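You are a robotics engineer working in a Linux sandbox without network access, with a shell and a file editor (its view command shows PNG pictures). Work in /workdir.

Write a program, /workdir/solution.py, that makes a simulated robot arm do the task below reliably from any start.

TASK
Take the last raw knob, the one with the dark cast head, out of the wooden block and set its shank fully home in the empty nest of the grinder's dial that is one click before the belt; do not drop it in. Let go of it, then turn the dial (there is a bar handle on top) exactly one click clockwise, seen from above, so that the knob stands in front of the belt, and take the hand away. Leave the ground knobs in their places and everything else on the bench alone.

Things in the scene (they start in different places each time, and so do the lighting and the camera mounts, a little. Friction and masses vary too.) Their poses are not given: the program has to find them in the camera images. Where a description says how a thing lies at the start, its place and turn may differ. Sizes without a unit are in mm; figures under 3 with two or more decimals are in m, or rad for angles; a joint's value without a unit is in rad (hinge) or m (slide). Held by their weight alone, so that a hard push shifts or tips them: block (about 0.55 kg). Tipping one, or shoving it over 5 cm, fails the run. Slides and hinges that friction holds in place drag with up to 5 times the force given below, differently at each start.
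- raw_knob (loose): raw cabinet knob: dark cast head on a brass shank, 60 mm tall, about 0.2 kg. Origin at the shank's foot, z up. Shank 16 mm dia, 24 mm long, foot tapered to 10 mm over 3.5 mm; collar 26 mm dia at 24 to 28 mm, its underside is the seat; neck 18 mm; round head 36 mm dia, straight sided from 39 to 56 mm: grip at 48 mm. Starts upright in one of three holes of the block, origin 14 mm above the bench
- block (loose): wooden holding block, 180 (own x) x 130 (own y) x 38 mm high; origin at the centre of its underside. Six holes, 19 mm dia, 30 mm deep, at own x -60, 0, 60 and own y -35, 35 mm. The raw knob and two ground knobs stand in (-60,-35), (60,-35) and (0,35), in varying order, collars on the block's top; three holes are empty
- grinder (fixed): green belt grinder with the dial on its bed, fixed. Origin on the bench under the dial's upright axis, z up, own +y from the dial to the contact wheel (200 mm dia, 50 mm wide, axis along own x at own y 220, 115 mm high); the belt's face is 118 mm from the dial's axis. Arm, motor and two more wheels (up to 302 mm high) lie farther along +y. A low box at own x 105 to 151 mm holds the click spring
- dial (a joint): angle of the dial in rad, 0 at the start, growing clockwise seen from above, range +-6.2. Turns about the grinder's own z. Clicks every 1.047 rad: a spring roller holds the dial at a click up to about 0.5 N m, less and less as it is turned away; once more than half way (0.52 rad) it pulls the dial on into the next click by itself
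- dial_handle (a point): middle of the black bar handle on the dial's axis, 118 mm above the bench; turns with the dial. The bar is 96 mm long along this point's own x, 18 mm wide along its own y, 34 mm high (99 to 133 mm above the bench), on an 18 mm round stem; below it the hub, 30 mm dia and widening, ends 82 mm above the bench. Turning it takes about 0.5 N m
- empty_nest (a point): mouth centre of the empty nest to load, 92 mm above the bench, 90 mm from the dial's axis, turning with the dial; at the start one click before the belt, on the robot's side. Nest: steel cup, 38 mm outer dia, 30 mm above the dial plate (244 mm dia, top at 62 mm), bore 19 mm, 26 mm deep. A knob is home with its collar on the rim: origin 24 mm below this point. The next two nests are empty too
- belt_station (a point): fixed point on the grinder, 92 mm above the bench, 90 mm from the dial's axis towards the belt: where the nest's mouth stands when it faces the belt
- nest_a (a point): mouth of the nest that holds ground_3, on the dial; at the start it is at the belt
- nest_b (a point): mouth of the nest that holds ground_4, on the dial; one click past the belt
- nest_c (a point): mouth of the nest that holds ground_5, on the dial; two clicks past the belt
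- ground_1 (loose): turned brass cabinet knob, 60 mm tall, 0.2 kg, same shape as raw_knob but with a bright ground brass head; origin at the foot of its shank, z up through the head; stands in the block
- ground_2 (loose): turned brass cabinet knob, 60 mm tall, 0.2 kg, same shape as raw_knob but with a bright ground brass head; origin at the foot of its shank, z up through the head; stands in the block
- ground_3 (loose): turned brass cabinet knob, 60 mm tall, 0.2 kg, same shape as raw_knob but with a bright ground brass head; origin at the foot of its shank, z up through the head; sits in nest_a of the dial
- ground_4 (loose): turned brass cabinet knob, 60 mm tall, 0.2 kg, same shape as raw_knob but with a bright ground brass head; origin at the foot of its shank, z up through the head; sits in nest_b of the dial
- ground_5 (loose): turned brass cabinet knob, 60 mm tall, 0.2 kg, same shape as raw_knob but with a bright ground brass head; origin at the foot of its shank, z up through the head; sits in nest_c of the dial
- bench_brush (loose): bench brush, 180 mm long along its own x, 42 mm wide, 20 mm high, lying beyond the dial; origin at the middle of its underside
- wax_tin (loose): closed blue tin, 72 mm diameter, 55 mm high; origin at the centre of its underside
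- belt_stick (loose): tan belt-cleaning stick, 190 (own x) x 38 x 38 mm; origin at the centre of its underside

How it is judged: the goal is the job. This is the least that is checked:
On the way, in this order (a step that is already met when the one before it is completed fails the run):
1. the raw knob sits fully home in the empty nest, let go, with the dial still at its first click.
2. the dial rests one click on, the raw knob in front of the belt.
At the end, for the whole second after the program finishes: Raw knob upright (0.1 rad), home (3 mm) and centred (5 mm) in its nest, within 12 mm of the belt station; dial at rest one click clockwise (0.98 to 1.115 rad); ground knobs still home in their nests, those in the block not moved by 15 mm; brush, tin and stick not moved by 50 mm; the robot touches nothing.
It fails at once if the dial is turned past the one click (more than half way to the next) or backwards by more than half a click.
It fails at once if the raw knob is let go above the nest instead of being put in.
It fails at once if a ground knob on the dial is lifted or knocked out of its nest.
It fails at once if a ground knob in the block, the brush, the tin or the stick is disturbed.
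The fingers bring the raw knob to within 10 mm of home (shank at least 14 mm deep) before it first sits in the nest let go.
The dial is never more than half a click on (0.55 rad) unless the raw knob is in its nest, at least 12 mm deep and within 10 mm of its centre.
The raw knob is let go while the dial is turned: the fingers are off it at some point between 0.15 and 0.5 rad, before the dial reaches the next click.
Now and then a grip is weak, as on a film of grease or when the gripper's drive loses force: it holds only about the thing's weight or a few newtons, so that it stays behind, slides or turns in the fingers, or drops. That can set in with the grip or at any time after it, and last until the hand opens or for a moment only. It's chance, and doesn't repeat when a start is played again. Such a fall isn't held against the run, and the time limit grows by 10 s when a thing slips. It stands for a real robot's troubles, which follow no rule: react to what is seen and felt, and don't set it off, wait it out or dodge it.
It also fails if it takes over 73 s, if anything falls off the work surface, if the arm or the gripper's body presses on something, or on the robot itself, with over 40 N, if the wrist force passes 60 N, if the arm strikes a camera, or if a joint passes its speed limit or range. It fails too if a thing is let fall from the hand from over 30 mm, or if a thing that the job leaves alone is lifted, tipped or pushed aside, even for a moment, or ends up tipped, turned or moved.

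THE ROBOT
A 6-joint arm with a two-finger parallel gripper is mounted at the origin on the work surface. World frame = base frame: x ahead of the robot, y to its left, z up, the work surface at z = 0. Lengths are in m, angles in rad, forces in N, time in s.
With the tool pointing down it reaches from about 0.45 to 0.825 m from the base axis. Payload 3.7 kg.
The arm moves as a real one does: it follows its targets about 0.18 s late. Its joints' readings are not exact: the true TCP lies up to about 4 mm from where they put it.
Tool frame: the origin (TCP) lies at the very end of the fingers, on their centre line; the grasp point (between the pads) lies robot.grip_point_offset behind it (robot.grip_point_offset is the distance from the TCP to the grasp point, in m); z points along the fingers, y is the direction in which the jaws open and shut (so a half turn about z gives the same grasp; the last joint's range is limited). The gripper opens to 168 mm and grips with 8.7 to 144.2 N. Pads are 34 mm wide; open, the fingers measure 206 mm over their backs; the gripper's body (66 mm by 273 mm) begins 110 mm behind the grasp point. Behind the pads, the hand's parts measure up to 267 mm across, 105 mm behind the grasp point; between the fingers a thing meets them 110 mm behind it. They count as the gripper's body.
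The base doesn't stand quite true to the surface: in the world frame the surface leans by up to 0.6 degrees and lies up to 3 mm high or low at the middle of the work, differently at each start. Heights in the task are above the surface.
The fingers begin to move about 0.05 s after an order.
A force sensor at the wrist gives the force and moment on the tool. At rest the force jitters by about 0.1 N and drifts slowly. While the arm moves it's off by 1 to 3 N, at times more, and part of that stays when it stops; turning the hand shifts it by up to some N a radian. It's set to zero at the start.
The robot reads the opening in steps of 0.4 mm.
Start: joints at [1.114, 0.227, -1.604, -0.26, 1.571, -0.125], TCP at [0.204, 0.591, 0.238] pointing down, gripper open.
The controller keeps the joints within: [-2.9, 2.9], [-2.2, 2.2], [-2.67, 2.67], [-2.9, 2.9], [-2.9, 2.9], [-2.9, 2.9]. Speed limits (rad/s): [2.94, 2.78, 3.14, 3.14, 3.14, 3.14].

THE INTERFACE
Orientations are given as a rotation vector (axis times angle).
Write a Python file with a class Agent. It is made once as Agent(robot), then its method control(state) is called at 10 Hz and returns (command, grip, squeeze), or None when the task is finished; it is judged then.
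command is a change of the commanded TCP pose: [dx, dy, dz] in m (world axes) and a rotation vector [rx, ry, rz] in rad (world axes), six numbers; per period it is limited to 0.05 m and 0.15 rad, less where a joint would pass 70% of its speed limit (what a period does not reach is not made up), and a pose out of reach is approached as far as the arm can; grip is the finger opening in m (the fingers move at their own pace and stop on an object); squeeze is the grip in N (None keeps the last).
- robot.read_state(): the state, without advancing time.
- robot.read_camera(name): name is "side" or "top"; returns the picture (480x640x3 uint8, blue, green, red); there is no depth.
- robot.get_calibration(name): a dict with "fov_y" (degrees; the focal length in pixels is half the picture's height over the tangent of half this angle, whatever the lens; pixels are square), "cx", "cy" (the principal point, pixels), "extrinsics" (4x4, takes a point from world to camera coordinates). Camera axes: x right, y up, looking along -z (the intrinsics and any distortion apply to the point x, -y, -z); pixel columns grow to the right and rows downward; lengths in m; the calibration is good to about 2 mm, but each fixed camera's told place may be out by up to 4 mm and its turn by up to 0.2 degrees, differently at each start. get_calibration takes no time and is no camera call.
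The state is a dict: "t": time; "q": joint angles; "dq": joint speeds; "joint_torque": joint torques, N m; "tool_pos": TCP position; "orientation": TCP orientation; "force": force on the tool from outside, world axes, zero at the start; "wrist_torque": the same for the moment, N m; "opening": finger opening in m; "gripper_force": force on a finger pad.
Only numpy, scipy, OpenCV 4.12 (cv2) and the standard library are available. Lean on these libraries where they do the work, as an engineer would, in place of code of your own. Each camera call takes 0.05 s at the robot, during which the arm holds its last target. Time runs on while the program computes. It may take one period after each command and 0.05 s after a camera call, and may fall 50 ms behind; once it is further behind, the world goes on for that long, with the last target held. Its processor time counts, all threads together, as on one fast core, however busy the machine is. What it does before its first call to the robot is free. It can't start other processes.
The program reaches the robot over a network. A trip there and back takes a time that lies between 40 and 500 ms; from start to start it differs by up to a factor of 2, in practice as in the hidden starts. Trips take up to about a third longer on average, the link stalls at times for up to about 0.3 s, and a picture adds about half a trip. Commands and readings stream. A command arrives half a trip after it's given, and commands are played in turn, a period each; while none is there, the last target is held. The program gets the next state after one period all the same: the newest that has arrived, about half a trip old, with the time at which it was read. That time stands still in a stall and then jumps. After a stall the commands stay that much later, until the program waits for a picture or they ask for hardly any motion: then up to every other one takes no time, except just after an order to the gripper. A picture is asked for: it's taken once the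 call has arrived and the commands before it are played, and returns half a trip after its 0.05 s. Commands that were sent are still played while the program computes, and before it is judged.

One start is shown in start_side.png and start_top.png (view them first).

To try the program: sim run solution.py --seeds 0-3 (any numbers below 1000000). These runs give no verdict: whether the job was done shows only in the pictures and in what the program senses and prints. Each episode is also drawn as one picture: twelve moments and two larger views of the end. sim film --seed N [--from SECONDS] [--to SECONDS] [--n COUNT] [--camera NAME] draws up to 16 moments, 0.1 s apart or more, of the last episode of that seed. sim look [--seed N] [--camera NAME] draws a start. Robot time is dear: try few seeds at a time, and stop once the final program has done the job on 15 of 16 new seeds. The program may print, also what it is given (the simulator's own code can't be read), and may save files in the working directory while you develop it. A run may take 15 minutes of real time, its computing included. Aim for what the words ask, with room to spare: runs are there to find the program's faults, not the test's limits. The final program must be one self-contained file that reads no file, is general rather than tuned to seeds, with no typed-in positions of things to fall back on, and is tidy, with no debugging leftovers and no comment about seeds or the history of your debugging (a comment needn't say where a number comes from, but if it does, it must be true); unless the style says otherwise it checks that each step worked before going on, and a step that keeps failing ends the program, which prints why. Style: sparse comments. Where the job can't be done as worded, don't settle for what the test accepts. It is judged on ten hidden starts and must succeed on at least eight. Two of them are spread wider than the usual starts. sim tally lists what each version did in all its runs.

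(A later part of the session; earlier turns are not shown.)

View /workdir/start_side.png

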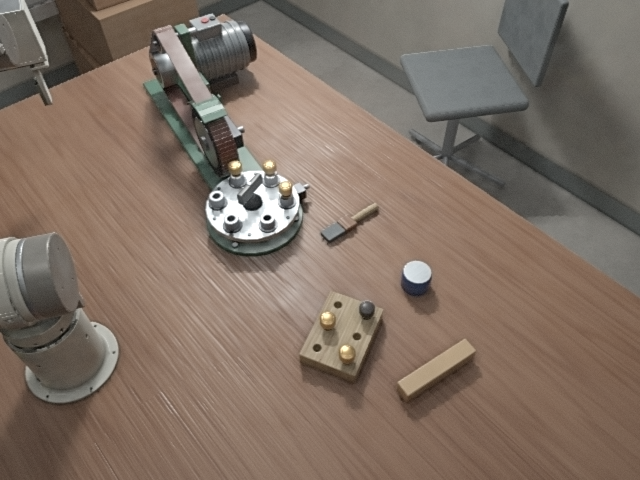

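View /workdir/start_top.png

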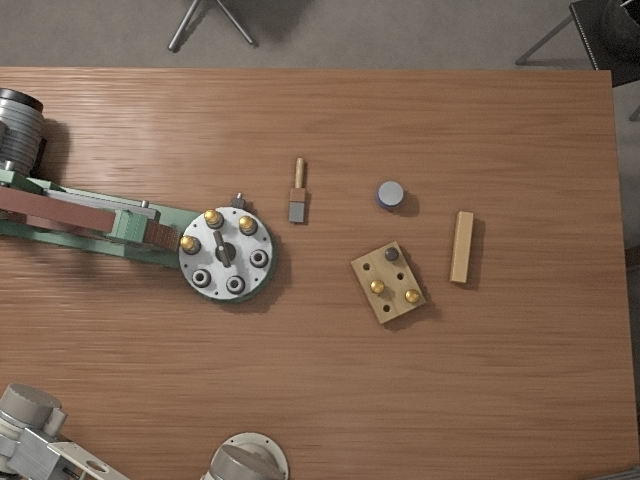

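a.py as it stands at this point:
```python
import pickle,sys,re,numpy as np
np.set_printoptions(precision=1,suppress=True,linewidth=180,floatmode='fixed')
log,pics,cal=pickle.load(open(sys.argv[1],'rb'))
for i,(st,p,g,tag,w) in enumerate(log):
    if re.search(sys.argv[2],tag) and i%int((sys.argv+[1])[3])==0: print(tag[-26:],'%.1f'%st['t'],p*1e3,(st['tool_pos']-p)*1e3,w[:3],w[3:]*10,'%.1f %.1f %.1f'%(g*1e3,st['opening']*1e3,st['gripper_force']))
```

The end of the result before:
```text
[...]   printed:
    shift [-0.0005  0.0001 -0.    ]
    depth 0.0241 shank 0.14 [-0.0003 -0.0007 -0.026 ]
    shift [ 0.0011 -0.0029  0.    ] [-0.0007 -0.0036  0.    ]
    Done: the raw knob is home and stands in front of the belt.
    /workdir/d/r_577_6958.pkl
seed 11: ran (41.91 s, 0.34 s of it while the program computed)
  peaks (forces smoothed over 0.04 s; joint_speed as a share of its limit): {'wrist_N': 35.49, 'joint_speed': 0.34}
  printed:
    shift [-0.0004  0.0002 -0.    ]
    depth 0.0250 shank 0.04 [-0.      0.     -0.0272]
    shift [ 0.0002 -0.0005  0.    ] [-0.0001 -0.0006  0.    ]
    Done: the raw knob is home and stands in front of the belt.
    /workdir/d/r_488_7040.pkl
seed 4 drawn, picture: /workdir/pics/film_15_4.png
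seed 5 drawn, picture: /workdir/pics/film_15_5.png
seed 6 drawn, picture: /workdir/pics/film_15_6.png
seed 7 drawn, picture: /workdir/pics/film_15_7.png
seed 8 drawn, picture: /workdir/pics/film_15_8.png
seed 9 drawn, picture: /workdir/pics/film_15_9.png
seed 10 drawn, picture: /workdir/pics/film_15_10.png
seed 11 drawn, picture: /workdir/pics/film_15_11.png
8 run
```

```bash
cd /workdir; cat > s.py <<'E'
import pickle,sys,numpy as np,itertools
for f in sys.argv[1:]:
    log,pics,cal=pickle.load(open(f,'rb')); o=[]
    def key(l):
        p=l[3].split(':')[1].split('/'); p=[x for x in p if x not in('wait','holding','settle','tare','move','load')]; return '/'.join(p[:2])
    for k,g in itertools.groupby(log,key):
        g=list(g); o.append('%s %.1fs %.0fN'%(k,g[-1][0]['t']-g[0][0]['t']+.1,max(np.linalg.norm(l[0]['force']) for l in g))+(' gf%.0f'%min(l[0]['gripper_force'] for l in g) if 'carry' in k or 'press' in k or 'twist' in k else ''))
    print(f,' | '.join(o))
E
python3 s.py d/r_*; python3 a.py d/r_488_7040.pkl 'twist|press|index/clamp'; sim tally | tail -2
```

```text
d/r_488_7040.pkl go 4.8s 3N | pick_upright/go 1.3s 2N | pick_upright/feel 2.7s 1N | pick_upright 0.4s 1N | pick_upright/clamp 0.5s 2N | carry 1.4s 3N gf25 | carry/go 2.9s 4N gf25 | insert/press 7.8s 9N gf25 | open 0.6s 15N |  0.9s 2N | index 1.5s 2N | index/go 1.3s 2N | index/feel 2.7s 1N | index/go 0.5s 3N | index/clamp 0.5s 9N | index/twist 8.5s 35N gf50 | index/open 0.4s 35N | index/go 1.7s 3N |  0.1s 1N
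d/r_516_6169.pkl go 5.4s 4N | pick_upright/go 1.4s 2N | pick_upright/feel 2.6s 1N | pick_upright 0.4s 1N | pick_upright/clamp 0.6s 2N | carry 1.4s 3N gf25 | carry/go 3.5s 4N gf25 | insert/press 8.4s 17N gf25 | open 0.7s 20N |  0.9s 2N | index 1.5s 2N | index/go 1.4s 3N | index/feel 2.7s 1N | index/go 0.5s 6N | index/clamp 0.5s 10N | index/twist 3.6s 14N gf50 | index/open 0.4s 15N | index/go 1.8s 3N |  0.1s 2N
d/r_537_6175.pkl go 5.0s 3N | pick_upright/go 1.3s 1N | pick_upright/feel 2.7s 1N | pick_upright 0.4s 1N | pick_upright/clamp 0.5s 2N | carry 1.4s 3N gf10 | carry/go 3.0s 4N gf25 | insert/press 6.7s 9N gf25 | open 0.5s 15N |  0.9s 2N | index 1.5s 2N | index/go 1.3s 2N | index/feel 2.5s 1N | index/go 0.5s 9N | index/clamp 0.6s 6N | index/twist 6.6s 30N gf50 | index/open 0.4s 23N | index/go 1.7s 3N |  0.1s 1N
d/r_551_6171.pkl go 5.6s 4N | pick_upright/go 1.4s 3N | pick_upright/feel 2.4s 1N | pick_upright 0.4s 1N | pick_upright/clamp 0.6s 1N | carry 1.4s 3N gf25 | carry/go 2.9s 3N gf25 | insert/press 7.5s 11N gf25 | open 0.5s 20N |  0.9s 2N | index 1.5s 2N | index/go 1.3s 2N | index/feel 2.6s 1N | index/go 0.5s 7N | index/clamp 0.5s 8N | index/twist 8.2s 30N gf50 | index/open 0.5s 30N | index/go 1.7s 3N |  0.1s 2N
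d/r_559_6168.pkl go 4.9s 4N | pick_upright/go 1.3s 2N | pick_upright/feel 2.9s 1N | pick_upright 0.4s 1N | pick_upright/clamp 0.4s 1N | carry 1.4s 4N gf25 | carry/go 3.0s 4N gf25 | insert/press 7.7s 10N gf25 | open 0.5s 16N |  0.9s 2N | index 1.5s 2N | index/go 1.3s 2N | index/feel 2.7s 2N | index/go 0.5s 5N | index/clamp 0.5s 10N | index/twist 9.2s 31N gf50 | index/open 0.4s 31N | index/go 1.7s 3N |  0.1s 2N
d/r_577_6958.pkl go 5.1s 4N | pick_upright/go 1.4s 2N | pick_upright/feel 2.8s 1N | pick_upright 0.4s 1N | pick_upright/clamp 0.6s 2N | carry 1.4s 4N gf25 | carry/go 3.0s 4N gf25 | insert/press 7.8s 10N gf25 | open 0.5s 19N |  0.9s 2N | index 1.5s 1N | index/go 1.5s 2N | index/feel 2.3s 1N | index/go 0.7s 9N | index/clamp 0.6s 4N | index/twist 3.6s 10N gf50 | index/open 0.4s 9N | index/go 1.6s 2N |  0.1s 1N
d/r_621_6751.pkl go 5.7s 5N | pick_upright/go 1.4s 2N | pick_upright/feel 2.5s 1N | pick_upright 0.4s 1N | pick_upright/clamp 0.6s 1N | carry 1.4s 4N gf25 | carry/go 3.7s 4N gf25 | insert/press 7.3s 17N gf25 | open 0.7s 25N |  0.9s 1N | index 1.3s 2N | index/go 1.4s 3N | index/feel 2.6s 2N | index/go 0.5s 10N | index/clamp 0.5s 10N | index/twist 4.2s 18N gf50 | index/open 0.4s 11N | index/go 1.6s 4N |  0.1s 3N
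d/r_625_6755.pkl go 5.0s 4N | pick_upright/go 1.3s 2N | pick_upright/feel 2.2s 1N | pick_upright 0.4s 1N | pick_upright/clamp 0.6s 2N | carry 1.4s 4N gf25 | carry/go 3.0s 5N gf25 | insert/press 8.0s 8N gf25 | open 0.5s 18N |  0.9s 3N | index 1.3s 2N | index/go 1.3s 2N | index/feel 2.1s 1N | index/go 0.7s 5N | index/clamp 0.6s 6N | index/twist 3.9s 19N gf50 | index/open 0.4s 20N | index/go 1.6s 2N |  0.1s 2N
ing/insert/press/tare/wait 13.9 [421.3  91.2 157.7] [0.2 0.1 1.0] [-0.0  0.2 -2.4] [-0.3  0.2  0.1] 0.0 35.2 25.0
ing/insert/press/tare/wait 14.1 [421.3  91.2 157.7] [0.2 0.2 0.8] [-0.4  0.3 -2.1] [-0.2  0.2 -0.0] 0.0 35.2 25.0
/holding/insert/press/wait 14.2 [421.3  91.2 156.4] [0.2 0.3 1.9] [ 0.2 -0.1 -0.0] [ 0.1 -0.0  0.0] 0.0 35.2 25.0
/holding/insert/press/wait 14.2 [421.3  91.2 155.2] [0.2 0.4 3.2] [0.2 0.1 0.1] [-0.0 -0.1 -0.0] 0.0 35.2 25.0
/holding/insert/press/wait 14.3 [421.3  91.2 153.9] [0.3 0.4 4.5] [-0.1  0.3 -0.1] [0.0 0.1 0.1] 0.0 35.2 25.0
/holding/insert/press/wait 14.4 [421.3  91.2 152.7] [0.9 0.5 5.8] [0.1 0.0 0.7] [ 0.0 -0.2 -0.0] 0.0 35.2 25.0
/holding/insert/press/wait 14.5 [421.3  91.2 151.6] [1.2 0.5 6.2] [ 0.5 -0.8  0.8] [ 0.1 -0.2 -0.0] 0.0 35.2 25.0
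/holding/insert/press/wait 14.6 [421.3  91.2 150.4] [0.6 0.5 5.5] [0.4 0.3 0.5] [0.1 0.1 0.0] 0.0 35.2 25.0
/holding/insert/press/wait 14.8 [421.3  91.2 149.1] [0.3 0.5 5.1] [0.4 0.5 0.3] [ 0.0 -0.2 -0.1] 0.0 35.2 25.0
/holding/insert/press/wait 14.8 [421.3  91.2 147.9] [0.3 0.5 5.2] [0.3 0.7 0.7] [ 0.1 -0.1 -0.1] 0.0 35.2 25.0
/holding/insert/press/wait 14.9 [421.3  91.2 146.7] [0.3 0.5 5.1] [0.5 0.1 0.6] [ 0.0 -0.1 -0.0] 0.0 35.2 25.0
/holding/insert/press/wait 15.1 [421.3  91.2 145.5] [0.3 0.5 5.1] [ 0.2 -0.1  0.3] [ 0.1 -0.1 -0.0] 0.0 35.2 25.0
/holding/insert/press/wait 15.1 [421.3  91.2 144.3] [0.2 0.5 5.2] [ 0.3 -0.2  0.7] [-0.0 -0.0 -0.0] 0.0 35.2 25.0
/holding/insert/press/wait 15.2 [421.3  91.2 143.0] [0.2 0.5 5.2] [0.2 0.3 0.0] [ 0.0 -0.1  0.0] 0.0 35.2 25.0
/holding/insert/press/wait 15.3 [421.3  91.2 141.7] [0.2 0.5 5.3] [0.4 0.4 0.2] [ 0.1 -0.2  0.0] 0.0 35.2 25.0
/holding/insert/press/wait 15.4 [421.3  91.2 140.5] [0.2 0.4 5.4] [ 0.1 -0.4  0.1] [0.1 0.0 0.0] 0.0 35.2 25.0
/holding/insert/press/wait 15.5 [421.3  91.2 139.2] [0.2 0.4 5.4] [0.2 0.2 0.1] [ 0.0 -0.1  0.0] 0.0 35.2 25.0
/holding/insert/press/wait 15.6 [421.3  91.2 138.0] [0.2 0.4 5.4] [1.3 0.1 0.6] [ 0.1  0.1 -0.1] 0.0 35.2 25.0
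/holding/insert/press/wait 15.8 [421.3  91.2 136.8] [0.2 0.4 5.2] [ 0.5 -0.7  0.6] [ 0.1 -0.1 -0.1] 0.0 35.2 25.0
/holding/insert/press/wait 15.8 [421.3  91.2 135.6] [0.2 0.4 5.2] [ 0.1 -0.2  0.8] [-0.0 -0.1 -0.0] 0.0 35.2 25.0
/holding/insert/press/wait 15.9 [421.3  91.2 134.3] [0.2 0.4 5.1] [0.8 0.1 0.3] [-0.0 -0.1  0.1] 0.0 35.2 25.0
/holding/insert/press/wait 16.1 [421.3  91.2 133.1] [0.2 0.4 5.1] [0.3 0.4 0.4] [ 0.1 -0.1 -0.1] 0.0 35.2 25.0
/holding/insert/press/wait 16.1 [421.3  91.2 131.8] [0.2 0.4 5.3] [ 0.4 -0.3  0.1] [-0.0 -0.1 -0.1] 0.0 35.2 25.0
/holding/insert/press/wait 16.2 [421.3  91.2 130.5] [0.2 0.4 5.4] [ 0.6 -0.4 -0.0] [ 0.0 -0.1 -0.0] 0.0 35.2 25.0
/holding/insert/press/wait 16.4 [421.3  91.2 131.6] [0.2 0.4 3.0] [ 0.9 -0.1  0.6] [-0.0 -0.0 -0.1] 0.0 35.2 25.0
/holding/insert/press/wait 16.4 [421.3  91.2 131.1] [0.2 0.4 2.2] [ 0.2  0.4 -0.1] [-0.1 -0.1 -0.0] 0.0 35.2 25.0
/holding/insert/press/wait 16.6 [421.3  91.2 130.6] [0.1 0.4 1.5] [ 0.4 -0.4 -0.0] [ 0.0 -0.2 -0.0] 0.0 35.2 25.0
/holding/insert/press/wait 16.6 [421.3  91.2 130.1] [-0.1  0.4  1.4] [ 0.2 -0.2 -0.0] [-0.1  0.0  0.0] 0.0 35.2 25.0
/holding/insert/press/wait 16.8 [421.3  91.2 129.6] [0.2 0.4 2.1] [ 0.2 -0.2  0.2] [ 0.0 -0.2 -0.0] 0.0 35.2 25.0
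/holding/insert/press/wait 16.8 [421.3  91.2 129.1] [0.4 0.4 2.6] [0.1 0.1 0.3] [ 0.0 -0.1 -0.0] 0.0 35.2 25.0
/holding/insert/press/wait 16.9 [421.3  91.2 128.6] [0.3 0.4 2.6] [0.4 0.0 0.1] [0.0 0.0 0.1] 0.0 35.2 25.0
/holding/insert/press/wait 17.0 [421.3  91.2 128.1] [0.2 0.4 2.5] [ 0.1 -0.2 -0.2] [ 0.1 -0.1 -0.1] 0.0 35.2 25.0
/holding/insert/press/wait 17.1 [421.3  91.2 127.6] [0.2 0.4 2.4] [ 0.1 -0.5  0.1] [-0.0  0.0  0.0] 0.0 35.2 25.0
/holding/insert/press/wait 17.2 [421.3  91.2 127.1] [0.2 0.4 2.4] [ 0.2 -0.2  0.3] [ 0.1 -0.1  0.0] 0.0 35.2 25.0
/holding/insert/press/wait 17.4 [421.3  91.2 126.6] [0.2 0.4 2.4] [-0.0 -0.3 -0.1] [-0.1 -0.1 -0.0] 0.0 35.2 25.0
/holding/insert/press/wait 17.4 [421.3  91.2 126.1] [0.2 0.4 2.4] [ 0.1 -0.3  0.1] [-0.1 -0.1 -0.0] 0.0 35.2 25.0
/holding/insert/press/wait 17.5 [421.3  91.2 125.6] [0.2 0.4 2.4] [ 0.7 -0.4 -0.3] [-0.0 -0.0 -0.0] 0.0 35.2 25.0
/holding/insert/press/wait 17.6 [421.3  91.2 125.1] [0.2 0.4 2.4] [ 1.0 -0.1 -0.3] [ 0.0  0.1 -0.0] 0.0 35.2 25.0
/holding/insert/press/wait 17.8 [421.3  91.2 124.7] [0.2 0.4 2.4] [ 0.8 -0.1  0.3] [ 0.1 -0.0 -0.0] 0.0 35.2 25.0
/holding/insert/press/wait 17.8 [421.3  91.2 124.2] [0.2 0.4 2.4] [ 0.6 -0.2 -0.1] [-0.1 -0.1 -0.1] 0.0 35.2 25.0
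/holding/insert/press/wait 17.9 [421.3  91.2 123.7] [0.2 0.4 2.4] [ 0.4 -0.0  0.2] [ 0.1 -0.0 -0.0] 0.0 35.2 25.0
/holding/insert/press/wait 18.1 [421.3  91.2 123.2] [0.2 0.4 2.4] [ 0.5 -0.3  0.1] [ 0.0 -0.1  0.0] 0.0 35.2 25.0
/holding/insert/press/wait 18.1 [421.3  91.2 122.7] [0.2 0.4 2.4] [ 0.3 -0.4 -0.2] [ 0.1 -0.1 -0.1] 0.0 35.2 25.0
/holding/insert/press/wait 18.2 [421.3  91.2 122.2] [0.2 0.4 2.4] [ 0.7 -0.0 -0.3] [-0.1 -0.1 -0.0] 0.0 35.2 25.0
/holding/insert/press/wait 18.3 [421.3  91.2 121.7] [0.2 0.4 2.4] [ 0.5 -0.5 -0.0] [-0.0 -0.1 -0.0] 0.0 35.2 25.0
/holding/insert/press/wait 18.4 [421.3  91.2 121.2] [0.2 0.4 2.4] [ 0.3 -0.3 -0.2] [-0.0  0.0 -0.1] 0.0 35.2 25.0
/holding/insert/press/wait 18.6 [421.3  91.2 120.7] [0.2 0.4 2.4] [ 0.4 -0.2  0.0] [ 0.0 -0.1  0.0] 0.0 35.2 25.0
/holding/insert/press/wait 18.6 [421.3  91.2 120.2] [0.2 0.4 2.4] [0.4 0.0 0.1] [-0.0 -0.0 -0.0] 0.0 35.2 25.0
/holding/insert/press/wait 18.8 [421.3  91.2 119.7] [0.2 0.4 2.4] [0.3 0.3 0.5] [ 0.1  0.0 -0.0] 0.0 35.2 25.0
/holding/insert/press/wait 18.9 [421.3  91.2 118.5] [0.2 0.4 3.1] [0.3 0.2 0.4] [ 0.2 -0.1 -0.1] 0.0 35.2 25.0
/holding/insert/press/wait 18.9 [421.3  91.2 117.2] [0.2 0.4 3.8] [0.2 0.2 0.4] [-0.0 -0.2 -0.2] 0.0 35.2 25.0
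/holding/insert/press/wait 19.1 [421.3  91.2 116.0] [0.2 0.4 4.6] [0.1 0.2 0.3] [ 0.1 -0.2  0.0] 0.0 35.2 25.0
/holding/insert/press/wait 19.1 [421.3  91.2 114.8] [0.3 0.4 5.1] [0.2 0.5 0.5] [ 0.0 -0.0  0.0] 0.0 35.2 25.0
/holding/insert/press/wait 19.2 [421.3  91.2 113.5] [0.3 0.4 5.2] [0.4 0.1 0.5] [-0.0 -0.1 -0.1] 0.0 35.2 25.0
/holding/insert/press/wait 19.4 [421.3  91.2 112.3] [0.2 0.4 5.1] [-0.0 -0.0  0.1] [-0.0 -0.0  0.1] 0.0 35.2 25.0
/holding/insert/press/wait 19.4 [421.3  91.2 111.0] [0.2 0.4 5.3] [ 0.2  0.3 -0.1] [ 0.1 -0.1  0.1] 0.0 35.2 25.0
/holding/insert/press/wait 19.5 [421.3  91.2 109.7] [0.2 0.4 5.3] [-0.1 -0.1  0.3] [ 0.1 -0.0 -0.1] 0.0 35.2 25.0
/holding/insert/press/wait 19.6 [421.3  91.2 108.5] [0.2 0.4 5.4] [ 0.4 -0.2  0.3] [ 0.0 -0.0 -0.0] 0.0 35.2 25.0
/holding/insert/press/wait 19.8 [421.3  91.2 107.2] [0.2 0.4 5.3] [ 0.5 -0.4 -0.1] [ 0.1 -0.2  0.1] 0.0 35.2 25.0
/holding/insert/press/wait 19.8 [421.3  91.2 108.3] [0.2 0.4 3.0] [ 0.2 -0.5  0.1] [ 0.1 -0.1 -0.1] 0.0 35.2 25.0
/holding/insert/press/wait 19.9 [421.3  91.2 107.8] [0.2 0.4 2.1] [ 0.4 -0.4  0.1] [ 0.0 -0.1 -0.1] 0.0 35.2 25.0
/holding/insert/press/wait 20.0 [421.3  91.2 107.3] [0.1 0.4 1.5] [ 0.2 -0.5 -0.1] [ 0.1 -0.2 -0.0] 0.0 35.2 25.0
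/holding/insert/press/wait 20.1 [421.3  91.2 106.8] [-0.1  0.4  1.4] [ 0.4 -0.1  0.2] [-0.0 -0.2 -0.1] 0.0 35.2 25.0
/holding/insert/press/wait 20.2 [421.3  91.2 106.3] [0.1 0.4 2.0] [0.3 0.1 0.2] [0.0 0.0 0.0] 0.0 35.2 25.0
/holding/insert/press/wait 20.3 [421.3  91.2 105.8] [0.4 0.4 2.6] [ 0.3  0.3 -0.0] [-0.2 -0.2 -0.0] 0.0 35.2 25.0
/holding/insert/press/wait 20.4 [421.3  91.2 105.3] [0.4 0.4 2.7] [ 0.3 -0.3 -0.2] [ 0.0  0.0 -0.1] 0.0 35.2 25.0
/holding/insert/press/wait 20.6 [421.3  91.2 104.8] [0.3 0.4 2.5] [ 0.2 -0.2  0.2] [ 0.1 -0.1  0.1] 0.0 35.2 25.0
/holding/insert/press/wait 20.6 [421.3  91.2 104.3] [0.2 0.4 2.4] [ 0.0 -0.2  0.0] [ 0.1 -0.1  0.0] 0.0 35.2 25.0
/holding/insert/press/wait 20.7 [421.3  91.2 103.8] [0.2 0.4 2.4] [0.2 0.1 0.0] [-0.0 -0.2  0.1] 0.0 35.2 25.0
/holding/insert/press/wait 20.9 [421.3  91.2 103.3] [0.2 0.4 2.4] [ 0.0 -0.1  0.4] [ 0.1 -0.2  0.1] 0.0 35.2 25.0
/holding/insert/press/wait 20.9 [421.3  91.2 102.9] [0.2 0.4 2.4] [-0.3  0.1  0.3] [-0.0 -0.1 -0.0] 0.0 35.2 25.0
/holding/insert/press/wait 21.0 [421.3  91.2 102.4] [0.2 0.4 2.4] [-0.1  0.0  0.5] [ 0.0 -0.1  0.0] 0.0 35.2 25.0
/holding/insert/press/wait 21.1 [421.3  91.2 101.9] [0.2 0.4 2.3] [0.1 0.5 0.6] [ 0.0 -0.1 -0.0] 0.0 35.2 25.0
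/holding/insert/press/wait 21.2 [421.3  91.2 101.5] [0.2 0.4 2.3] [0.5 0.6 0.6] [ 0.1 -0.2 -0.1] 0.0 35.2 25.0
/holding/insert/press/wait 21.4 [421.3  91.2 101.0] [0.2 0.4 2.3] [0.4 0.0 0.3] [ 0.1 -0.1 -0.1] 0.0 35.2 25.0
/holding/insert/press/wait 21.4 [421.3  91.2 100.5] [0.2 0.4 2.3] [ 0.2 -0.3  0.7] [-0.1 -0.1 -0.0] 0.0 35.2 25.0
/holding/insert/press/wait 21.6 [421.3  91.2 100.4] [0.7 0.4 2.3] [-0.9 -0.1  6.3] [ 0.3  3.3 -0.0] 0.0 35.2 25.0
/holding/insert/press/wait 21.6 [421.3  91.2 100.6] [1.1 0.5 2.2] [-1.9  0.1 10.3] [ 0.4  5.4 -0.1] 0.0 35.2 25.0
:index/clamp/wait 29.2 [488.2  30.6 105.9] [0.2 0.2 0.4] [ 0.2 -0.0  0.1] [ 0.0 -0.0  0.1] 0.0 19.8 0.0
:index/clamp/wait 29.3 [488.2  30.6 105.9] [0.2 0.3 0.4] [0.1 0.1 0.3] [ 0.0 -0.2  0.0] 0.0 19.8 0.0
:index/clamp/wait 29.4 [488.2  30.6 105.9] [0.2 0.2 0.4] [ 7.3 -1.5 -4.4] [ -2.6 -19.0   1.5] 0.0 18.0 9.0
:index/clamp/wait 29.6 [488.2  30.6 105.9] [0.2 0.1 0.4] [ 8.4 -2.7 -5.4] [ -5.2 -21.8   2.1] 0.0 18.0 50.0
:index/clamp/wait 29.6 [488.2  30.6 105.9] [0.2 0.1 0.4] [ 8.1 -1.7 -5.7] [ -2.8 -21.2   2.5] 0.0 18.0 50.0
:index/twist/wait 29.8 [488.2  30.6 105.9] [0.2 0.2 0.4] [ 8.2 -1.7 -5.8] [ -2.8 -21.2   2.4] 0.0 18.0 50.0
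:index/twist/wait 29.9 [488.2  30.6 105.9] [0.2 0.2 0.4] [ 8.1 -1.6 -5.8] [ -2.8 -21.4   2.4] 0.0 18.0 50.0
:index/twist/wait 29.9 [488.2  30.5 105.9] [0.2 0.2 0.4] [ 8.2 -1.6 -5.6] [ -2.8 -21.2   2.5] 0.0 18.0 50.0
:index/twist/wait 30.1 [488.2  30.5 105.9] [0.2 0.2 0.4] [ 8.1 -1.7 -5.5] [ -2.8 -21.3   3.7] 0.0 18.0 50.0
:index/twist/wait 30.1 [488.2  30.5 105.9] [0.2 0.2 0.4] [ 7.6 -1.5 -5.9] [ -2.6 -21.0   5.7] 0.0 18.0 50.0
:index/twist/wait 30.2 [488.2  30.5 105.9] [0.2 0.2 0.4] [ 7.3 -1.2 -5.3] [ -2.3 -19.3   5.8] 0.0 18.0 50.0
:index/twist/wait 30.4 [488.2  30.5 105.9] [0.2 0.2 0.4] [ 6.2 -1.4 -4.7] [ -2.3 -16.9   5.7] 0.0 18.0 50.0
:index/twist/wait 30.4 [488.2  30.5 105.9] [0.2 0.3 0.4] [ 5.6 -0.4 -3.7] [ -1.5 -14.5   5.7] 0.0 18.0 50.0
:index/twist/wait 30.6 [488.2  30.5 105.9] [0.2 0.3 0.4] [ 4.8  0.1 -2.8] [ -1.5 -10.8   5.7] 0.0 18.0 50.0
:index/twist/wait 30.6 [488.2  30.5 105.9] [0.2 0.3 0.4] [ 3.0  0.1 -1.5] [-0.9 -7.0  5.5] 0.0 18.0 50.0
:index/twist/wait 30.8 [488.2  30.6 105.9] [0.2 0.3 0.4] [ 1.6  0.4 -0.8] [-0.3 -3.2  5.4] 0.0 18.0 50.0
:index/twist/wait 30.8 [488.2  30.6 105.9] [0.2 0.3 0.4] [0.2 0.4 0.8] [0.5 0.3 5.1] 0.0 18.0 50.0
:index/twist/wait 30.9 [488.2  30.6 105.9] [0.2 0.3 0.4] [-1.1  0.7  1.2] [1.3 4.2 4.7] 0.0 18.0 50.0
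:index/twist/wait 31.0 [488.2  30.6 105.9] [0.2 0.3 0.4] [-2.1  1.3  2.8] [2.0 7.2 4.4] 0.0 18.0 50.0
:index/twist/wait 31.1 [488.2  30.7 105.9] [0.2 0.3 0.4] [-4.4  2.6  4.4] [ 2.9 10.1  3.9] 0.0 18.0 50.0
:index/twist/wait 31.2 [488.2  30.7 105.9] [0.2 0.3 0.4] [-4.3  2.2  3.8] [ 3.6 12.3  3.5] 0.0 18.0 50.0
:index/twist/wait 31.3 [488.2  30.7 105.9] [0.2 0.3 0.4] [-3.8  2.8  4.7] [ 4.1 13.4  2.9] 0.0 18.0 50.0
:index/twist/wait 31.4 [488.2  30.7 105.9] [0.2 0.3 0.3] [-4.9  3.5  3.9] [ 4.8 14.1  2.3] 0.0 18.0 50.0
:index/twist/wait 31.6 [488.2  30.8 105.9] [0.2 0.3 0.4] [-4.7  4.8  4.5] [ 5.3 13.5  1.6] 0.0 18.0 50.0
:index/twist/wait 31.6 [488.2  30.8 105.9] [0.2 0.3 0.4] [-4.1  4.5  4.4] [ 5.9 12.0  1.1] 0.0 18.0 50.0
:index/twist/wait 31.7 [488.2  30.8 105.9] [0.2 0.3 0.4] [-2.9  5.2  3.6] [6.1 9.8 0.5] 0.0 18.0 50.0
:index/twist/wait 31.8 [488.2  30.9 105.9] [0.2 0.3 0.4] [-1.8  4.8  2.4] [ 6.1  6.2 -0.1] 0.0 18.0 50.0
:index/twist/wait 31.9 [488.2  30.9 105.9] [0.2 0.3 0.4] [ 1.0  4.1 -0.4] [ 4.2 -1.2 -0.8] 0.0 18.0 50.0
:index/twist/wait 32.0 [488.2  31.0 105.9] [0.2 0.3 0.4] [ 3.9  4.3 -2.2] [ 4.1 -8.7 -1.3] 0.0 18.0 50.0
:index/twist/wait 32.1 [488.2  31.0 105.9] [0.2 0.3 0.4] [ 6.5  3.9 -3.8] [  3.7 -16.0  -1.8] 0.0 18.0 50.0
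:index/twist/wait 32.2 [488.2  31.0 105.9] [0.2 0.3 0.4] [ 9.6  3.7 -7.1] [  3.3 -24.4  -2.2] 0.0 18.0 50.0
:index/twist/wait 32.3 [488.3  31.0 105.9] [0.2 0.3 0.4] [12.0  3.4 -9.3] [  2.9 -31.7  -2.7] 0.0 18.0 50.0
:index/twist/wait 32.5 [488.3  31.1 105.9] [0.2 0.3 0.4] [ 15.4   3.8 -11.9] [  2.4 -40.0  -3.0] 0.0 18.0 50.0
:index/twist/wait 32.5 [488.3  31.1 105.9] [0.2 0.3 0.4] [ 18.0   4.1 -14.4] [  1.8 -47.0  -3.3] 0.0 18.0 50.0
:index/twist/wait 32.6 [488.3  31.1 105.9] [0.2 0.3 0.4] [ 20.9   3.4 -15.1] [  1.4 -52.4  -3.6] 0.0 18.0 50.0
:index/twist/wait 32.8 [488.3  31.1 105.9] [0.2 0.3 0.4] [ 22.1   3.5 -16.6] [  0.6 -57.0  -3.8] 0.0 18.0 50.0
:index/twist/wait 32.9 [488.3  31.2 105.9] [0.2 0.3 0.4] [ 23.3   3.4 -17.8] [ -0.0 -59.7  -3.9] 0.0 18.0 50.0
:index/twist/wait 33.0 [488.3  31.2 105.9] [0.2 0.3 0.4] [ 24.0   3.1 -18.2] [ -0.6 -61.4  -3.8] 0.0 18.0 50.0
:index/twist/wait 33.0 [488.3  31.2 105.9] [0.2 0.3 0.4] [ 24.1   3.2 -18.4] [ -1.2 -62.6  -4.0] 0.0 18.0 50.0
:index/twist/wait 33.1 [488.3  31.2 105.9] [0.2 0.3 0.4] [ 24.5   2.9 -18.7] [ -1.6 -63.6  -4.0] 0.0 18.0 50.0
:index/twist/wait 33.2 [488.3  31.2 105.9] [0.2 0.3 0.4] [ 24.9   2.5 -19.0] [ -2.0 -64.5  -4.1] 0.0 18.0 50.0
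:index/twist/wait 33.3 [488.3  31.2 105.9] [0.2 0.3 0.4] [ 25.1   2.5 -19.5] [ -2.1 -65.2  -4.0] 0.0 18.0 50.0
:index/twist/wait 33.5 [488.3  31.2 105.9] [0.2 0.3 0.4] [ 25.5   2.4 -19.7] [ -2.5 -66.1  -4.0] 0.0 18.0 50.0
:index/twist/wait 33.5 [488.3  31.2 105.9] [0.2 0.3 0.4] [ 25.9   2.4 -20.0] [ -2.6 -66.7  -4.0] 0.0 18.0 50.0
:index/twist/wait 33.6 [488.3  31.2 105.9] [0.2 0.3 0.4] [ 25.6   2.1 -20.1] [ -2.7 -65.8  -4.0] 0.0 18.0 50.0
:index/twist/wait 33.7 [488.3  31.2 105.9] [0.2 0.2 0.4] [ 25.6   2.2 -20.4] [ -2.8 -66.5  -4.1] 0.0 18.0 50.0
:index/twist/wait 33.9 [488.3  31.2 105.9] [0.2 0.2 0.4] [ 26.0   2.1 -20.2] [ -2.9 -67.1  -4.1] 0.0 18.0 50.0
:index/twist/wait 33.9 [488.3  31.2 105.9] [0.2 0.2 0.4] [ 26.2   2.1 -20.4] [ -3.0 -67.7  -4.0] 0.0 18.0 50.0
:index/twist/wait 34.0 [488.3  31.2 105.9] [0.2 0.2 0.4] [ 26.6   1.9 -20.6] [ -3.0 -68.2  -4.1] 0.0 18.0 50.0
:index/twist/wait 34.1 [488.3  31.2 105.9] [0.2 0.2 0.4] [ 26.5   1.6 -20.6] [ -3.0 -68.7  -4.1] 0.0 18.0 50.0
:index/twist/wait 34.2 [488.3  31.2 105.9] [0.2 0.2 0.4] [ 26.6   1.9 -20.6] [ -3.1 -69.2  -4.1] 0.0 18.0 50.0
:index/twist/wait 34.3 [488.3  31.2 105.9] [0.2 0.2 0.4] [ 26.7   2.0 -21.1] [ -3.1 -69.4  -4.1] 0.0 18.0 50.0
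:index/twist/wait 34.5 [488.3  31.2 105.9] [0.2 0.2 0.4] [ 26.7   2.2 -21.3] [ -3.0 -69.9  -4.1] 0.0 18.0 50.0
:index/twist/wait 34.5 [488.3  31.2 105.9] [0.2 0.2 0.4] [ 27.1   2.2 -21.1] [ -3.1 -70.4  -4.1] 0.0 18.0 50.0
:index/twist/wait 34.6 [488.3  31.2 105.9] [0.2 0.2 0.4] [ 27.3   2.1 -21.6] [ -3.1 -70.7  -3.9] 0.0 18.0 50.0
:index/twist/wait 34.8 [488.3  31.2 105.9] [0.2 0.2 0.4] [ 27.2   2.1 -21.8] [ -3.6 -71.1  -2.7] 0.0 18.0 50.0
:index/twist/wait 34.8 [488.3  31.2 105.9] [0.2 0.2 0.4] [ 27.6   1.9 -21.7] [ -4.1 -71.5  -1.6] 0.0 18.0 50.0
:index/twist/wait 34.9 [488.3  31.2 105.9] [0.2 0.2 0.4] [ 27.1   1.7 -21.9] [ -4.7 -70.5  -0.6] 0.0 18.0 50.0
:index/twist/wait 35.0 [488.3  31.2 105.9] [0.2 0.2 0.4] [ 27.4   1.8 -21.9] [ -5.2 -70.8   0.5] 0.0 18.0 50.0
:index/twist/wait 35.1 [488.3  31.2 105.9] [0.2 0.2 0.4] [ 27.3   1.6 -22.1] [ -5.5 -71.3   1.3] 0.0 18.0 50.0
:index/twist/wait 35.2 [488.3  31.2 105.9] [0.2 0.2 0.4] [ 27.7   1.5 -22.1] [ -5.6 -71.4   2.0] 0.0 18.0 50.0
:index/twist/wait 35.4 [488.3  31.2 105.9] [0.2 0.3 0.4] [ 27.7   1.1 -22.1] [ -6.1 -71.6   2.6] 0.0 18.0 50.0
:index/twist/wait 35.4 [488.3  31.2 105.9] [0.2 0.2 0.4] [ 27.7   1.2 -22.3] [ -6.1 -71.6   3.1] 0.0 18.0 50.0
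:index/twist/wait 35.5 [488.3  31.2 105.9] [0.2 0.2 0.4] [ 27.7   1.0 -22.2] [ -6.3 -71.7   3.5] 0.0 18.0 50.0
:index/twist/wait 35.6 [488.3  31.2 105.9] [0.2 0.2 0.4] [ 27.8   1.1 -22.4] [ -6.4 -71.8   3.9] 0.0 18.0 50.0
:index/twist/wait 35.7 [488.3  31.2 105.9] [0.2 0.2 0.4] [ 27.9   0.9 -22.3] [ -6.6 -71.7   4.0] 0.0 18.0 50.0
:index/twist/wait 35.9 [488.3  31.2 105.9] [0.2 0.2 0.4] [ 27.8   1.2 -22.4] [ -6.4 -71.9   4.1] 0.0 18.0 50.0
:index/twist/wait 36.0 [488.3  31.2 105.9] [0.2 0.2 0.4] [ 27.9   1.0 -22.4] [ -6.6 -72.2   4.2] 0.0 18.0 50.0
:index/twist/wait 36.0 [488.3  31.2 105.9] [0.2 0.2 0.4] [ 28.0   1.0 -22.5] [ -6.5 -72.1   4.1] 0.0 18.0 50.0
:index/twist/wait 36.1 [488.3  31.2 105.9] [0.2 0.2 0.4] [ 27.8   1.1 -22.4] [ -6.7 -72.1   4.1] 0.0 18.0 50.0
:index/twist/wait 36.2 [488.3  31.2 105.9] [0.2 0.2 0.4] [ 27.9   0.9 -22.5] [ -6.7 -72.2   3.9] 0.0 18.0 50.0
:index/twist/wait 36.4 [488.3  31.2 105.9] [0.2 0.2 0.4] [ 27.9   0.9 -22.5] [ -6.7 -72.1   4.1] 0.0 18.0 50.0
:index/twist/wait 36.4 [488.3  31.2 105.9] [0.2 0.2 0.4] [ 27.8   0.8 -22.4] [ -6.6 -72.1   4.2] 0.0 18.0 50.0
:index/twist/wait 36.5 [488.3  31.2 105.9] [0.2 0.2 0.4] [ 27.9   0.9 -22.4] [ -6.5 -72.1   4.2] 0.0 18.0 50.0
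:index/twist/wait 36.6 [488.3  31.2 105.9] [0.2 0.2 0.4] [ 27.8   1.1 -22.4] [ -6.7 -72.0   4.2] 0.0 18.0 50.0
:index/twist/wait 36.7 [488.3  31.2 105.9] [0.2 0.2 0.4] [ 27.9   0.8 -22.4] [ -6.6 -72.1   4.1] 0.0 18.0 50.0
:index/twist/wait 36.8 [488.3  31.2 105.9] [0.2 0.2 0.4] [ 27.8   0.9 -22.4] [ -6.7 -72.0   4.2] 0.0 18.0 50.0
:index/twist/wait 37.0 [488.3  31.2 105.9] [0.2 0.2 0.4] [ 27.8   0.9 -22.5] [ -6.6 -72.1   4.3] 0.0 18.0 50.0
:index/twist/wait 37.0 [488.3  31.2 105.9] [0.2 0.2 0.4] [ 27.8   1.1 -22.4] [ -6.5 -72.1   4.1] 0.0 18.0 50.0
:index/twist/wait 37.1 [488.3  31.2 105.9] [0.2 0.2 0.4] [ 27.7   0.9 -22.3] [ -6.6 -72.2   4.2] 0.0 18.0 50.0
:index/twist/wait 37.2 [488.3  31.2 105.9] [0.2 0.2 0.4] [ 27.9   0.9 -22.5] [ -6.6 -72.2   4.1] 0.0 18.0 50.0
:index/twist/wait 37.4 [488.3  31.2 105.9] [0.2 0.2 0.4] [ 27.8   1.0 -22.3] [ -6.7 -72.1   4.1] 0.0 18.0 50.0
:index/twist/wait 37.4 [488.3  31.2 105.9] [0.2 0.2 0.4] [ 27.9   1.0 -22.6] [ -6.6 -72.2   4.2] 0.0 18.0 50.0
:index/twist/wait 37.5 [488.3  31.2 105.9] [0.2 0.2 0.4] [ 27.9   0.9 -22.4] [ -6.6 -72.0   4.1] 0.0 18.0 50.0
:index/twist/wait 37.6 [488.3  31.2 105.9] [0.2 0.2 0.4] [ 27.8   1.1 -22.4] [ -6.6 -72.1   4.1] 0.0 18.0 50.0
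:index/twist/wait 37.7 [488.3  31.2 105.9] [0.2 0.2 0.4] [ 27.9   1.0 -22.6] [ -6.6 -72.1   4.1] 0.0 18.0 50.0
:index/twist/wait 37.9 [488.3  31.2 105.9] [0.2 0.2 0.4] [ 27.8   0.9 -22.4] [ -6.6 -72.0   4.1] 0.0 18.0 50.0
:index/twist/wait 38.0 [488.3  31.2 105.9] [0.2 0.2 0.4] [ 27.6   1.0 -22.5] [ -6.5 -72.1   4.1] 0.0 18.0 50.0
:index/twist/wait 38.0 [488.3  31.2 105.9] [0.2 0.2 0.4] [ 27.9   1.0 -22.5] [ -6.6 -72.0   4.1] 0.0 18.0 50.0
:index/twist/wait 38.1 [488.3  31.2 105.9] [0.2 0.2 0.4] [ 27.9   1.0 -22.4] [ -6.6 -72.0   4.2] 0.0 18.0 50.0
version 4, dev.py: 8 runs, on seeds 4-11; peak wrist force 36 N, highest fall 0 mm, largest shift of a thing to be left alone 0 mm
The program as it stands hasn't run.
```

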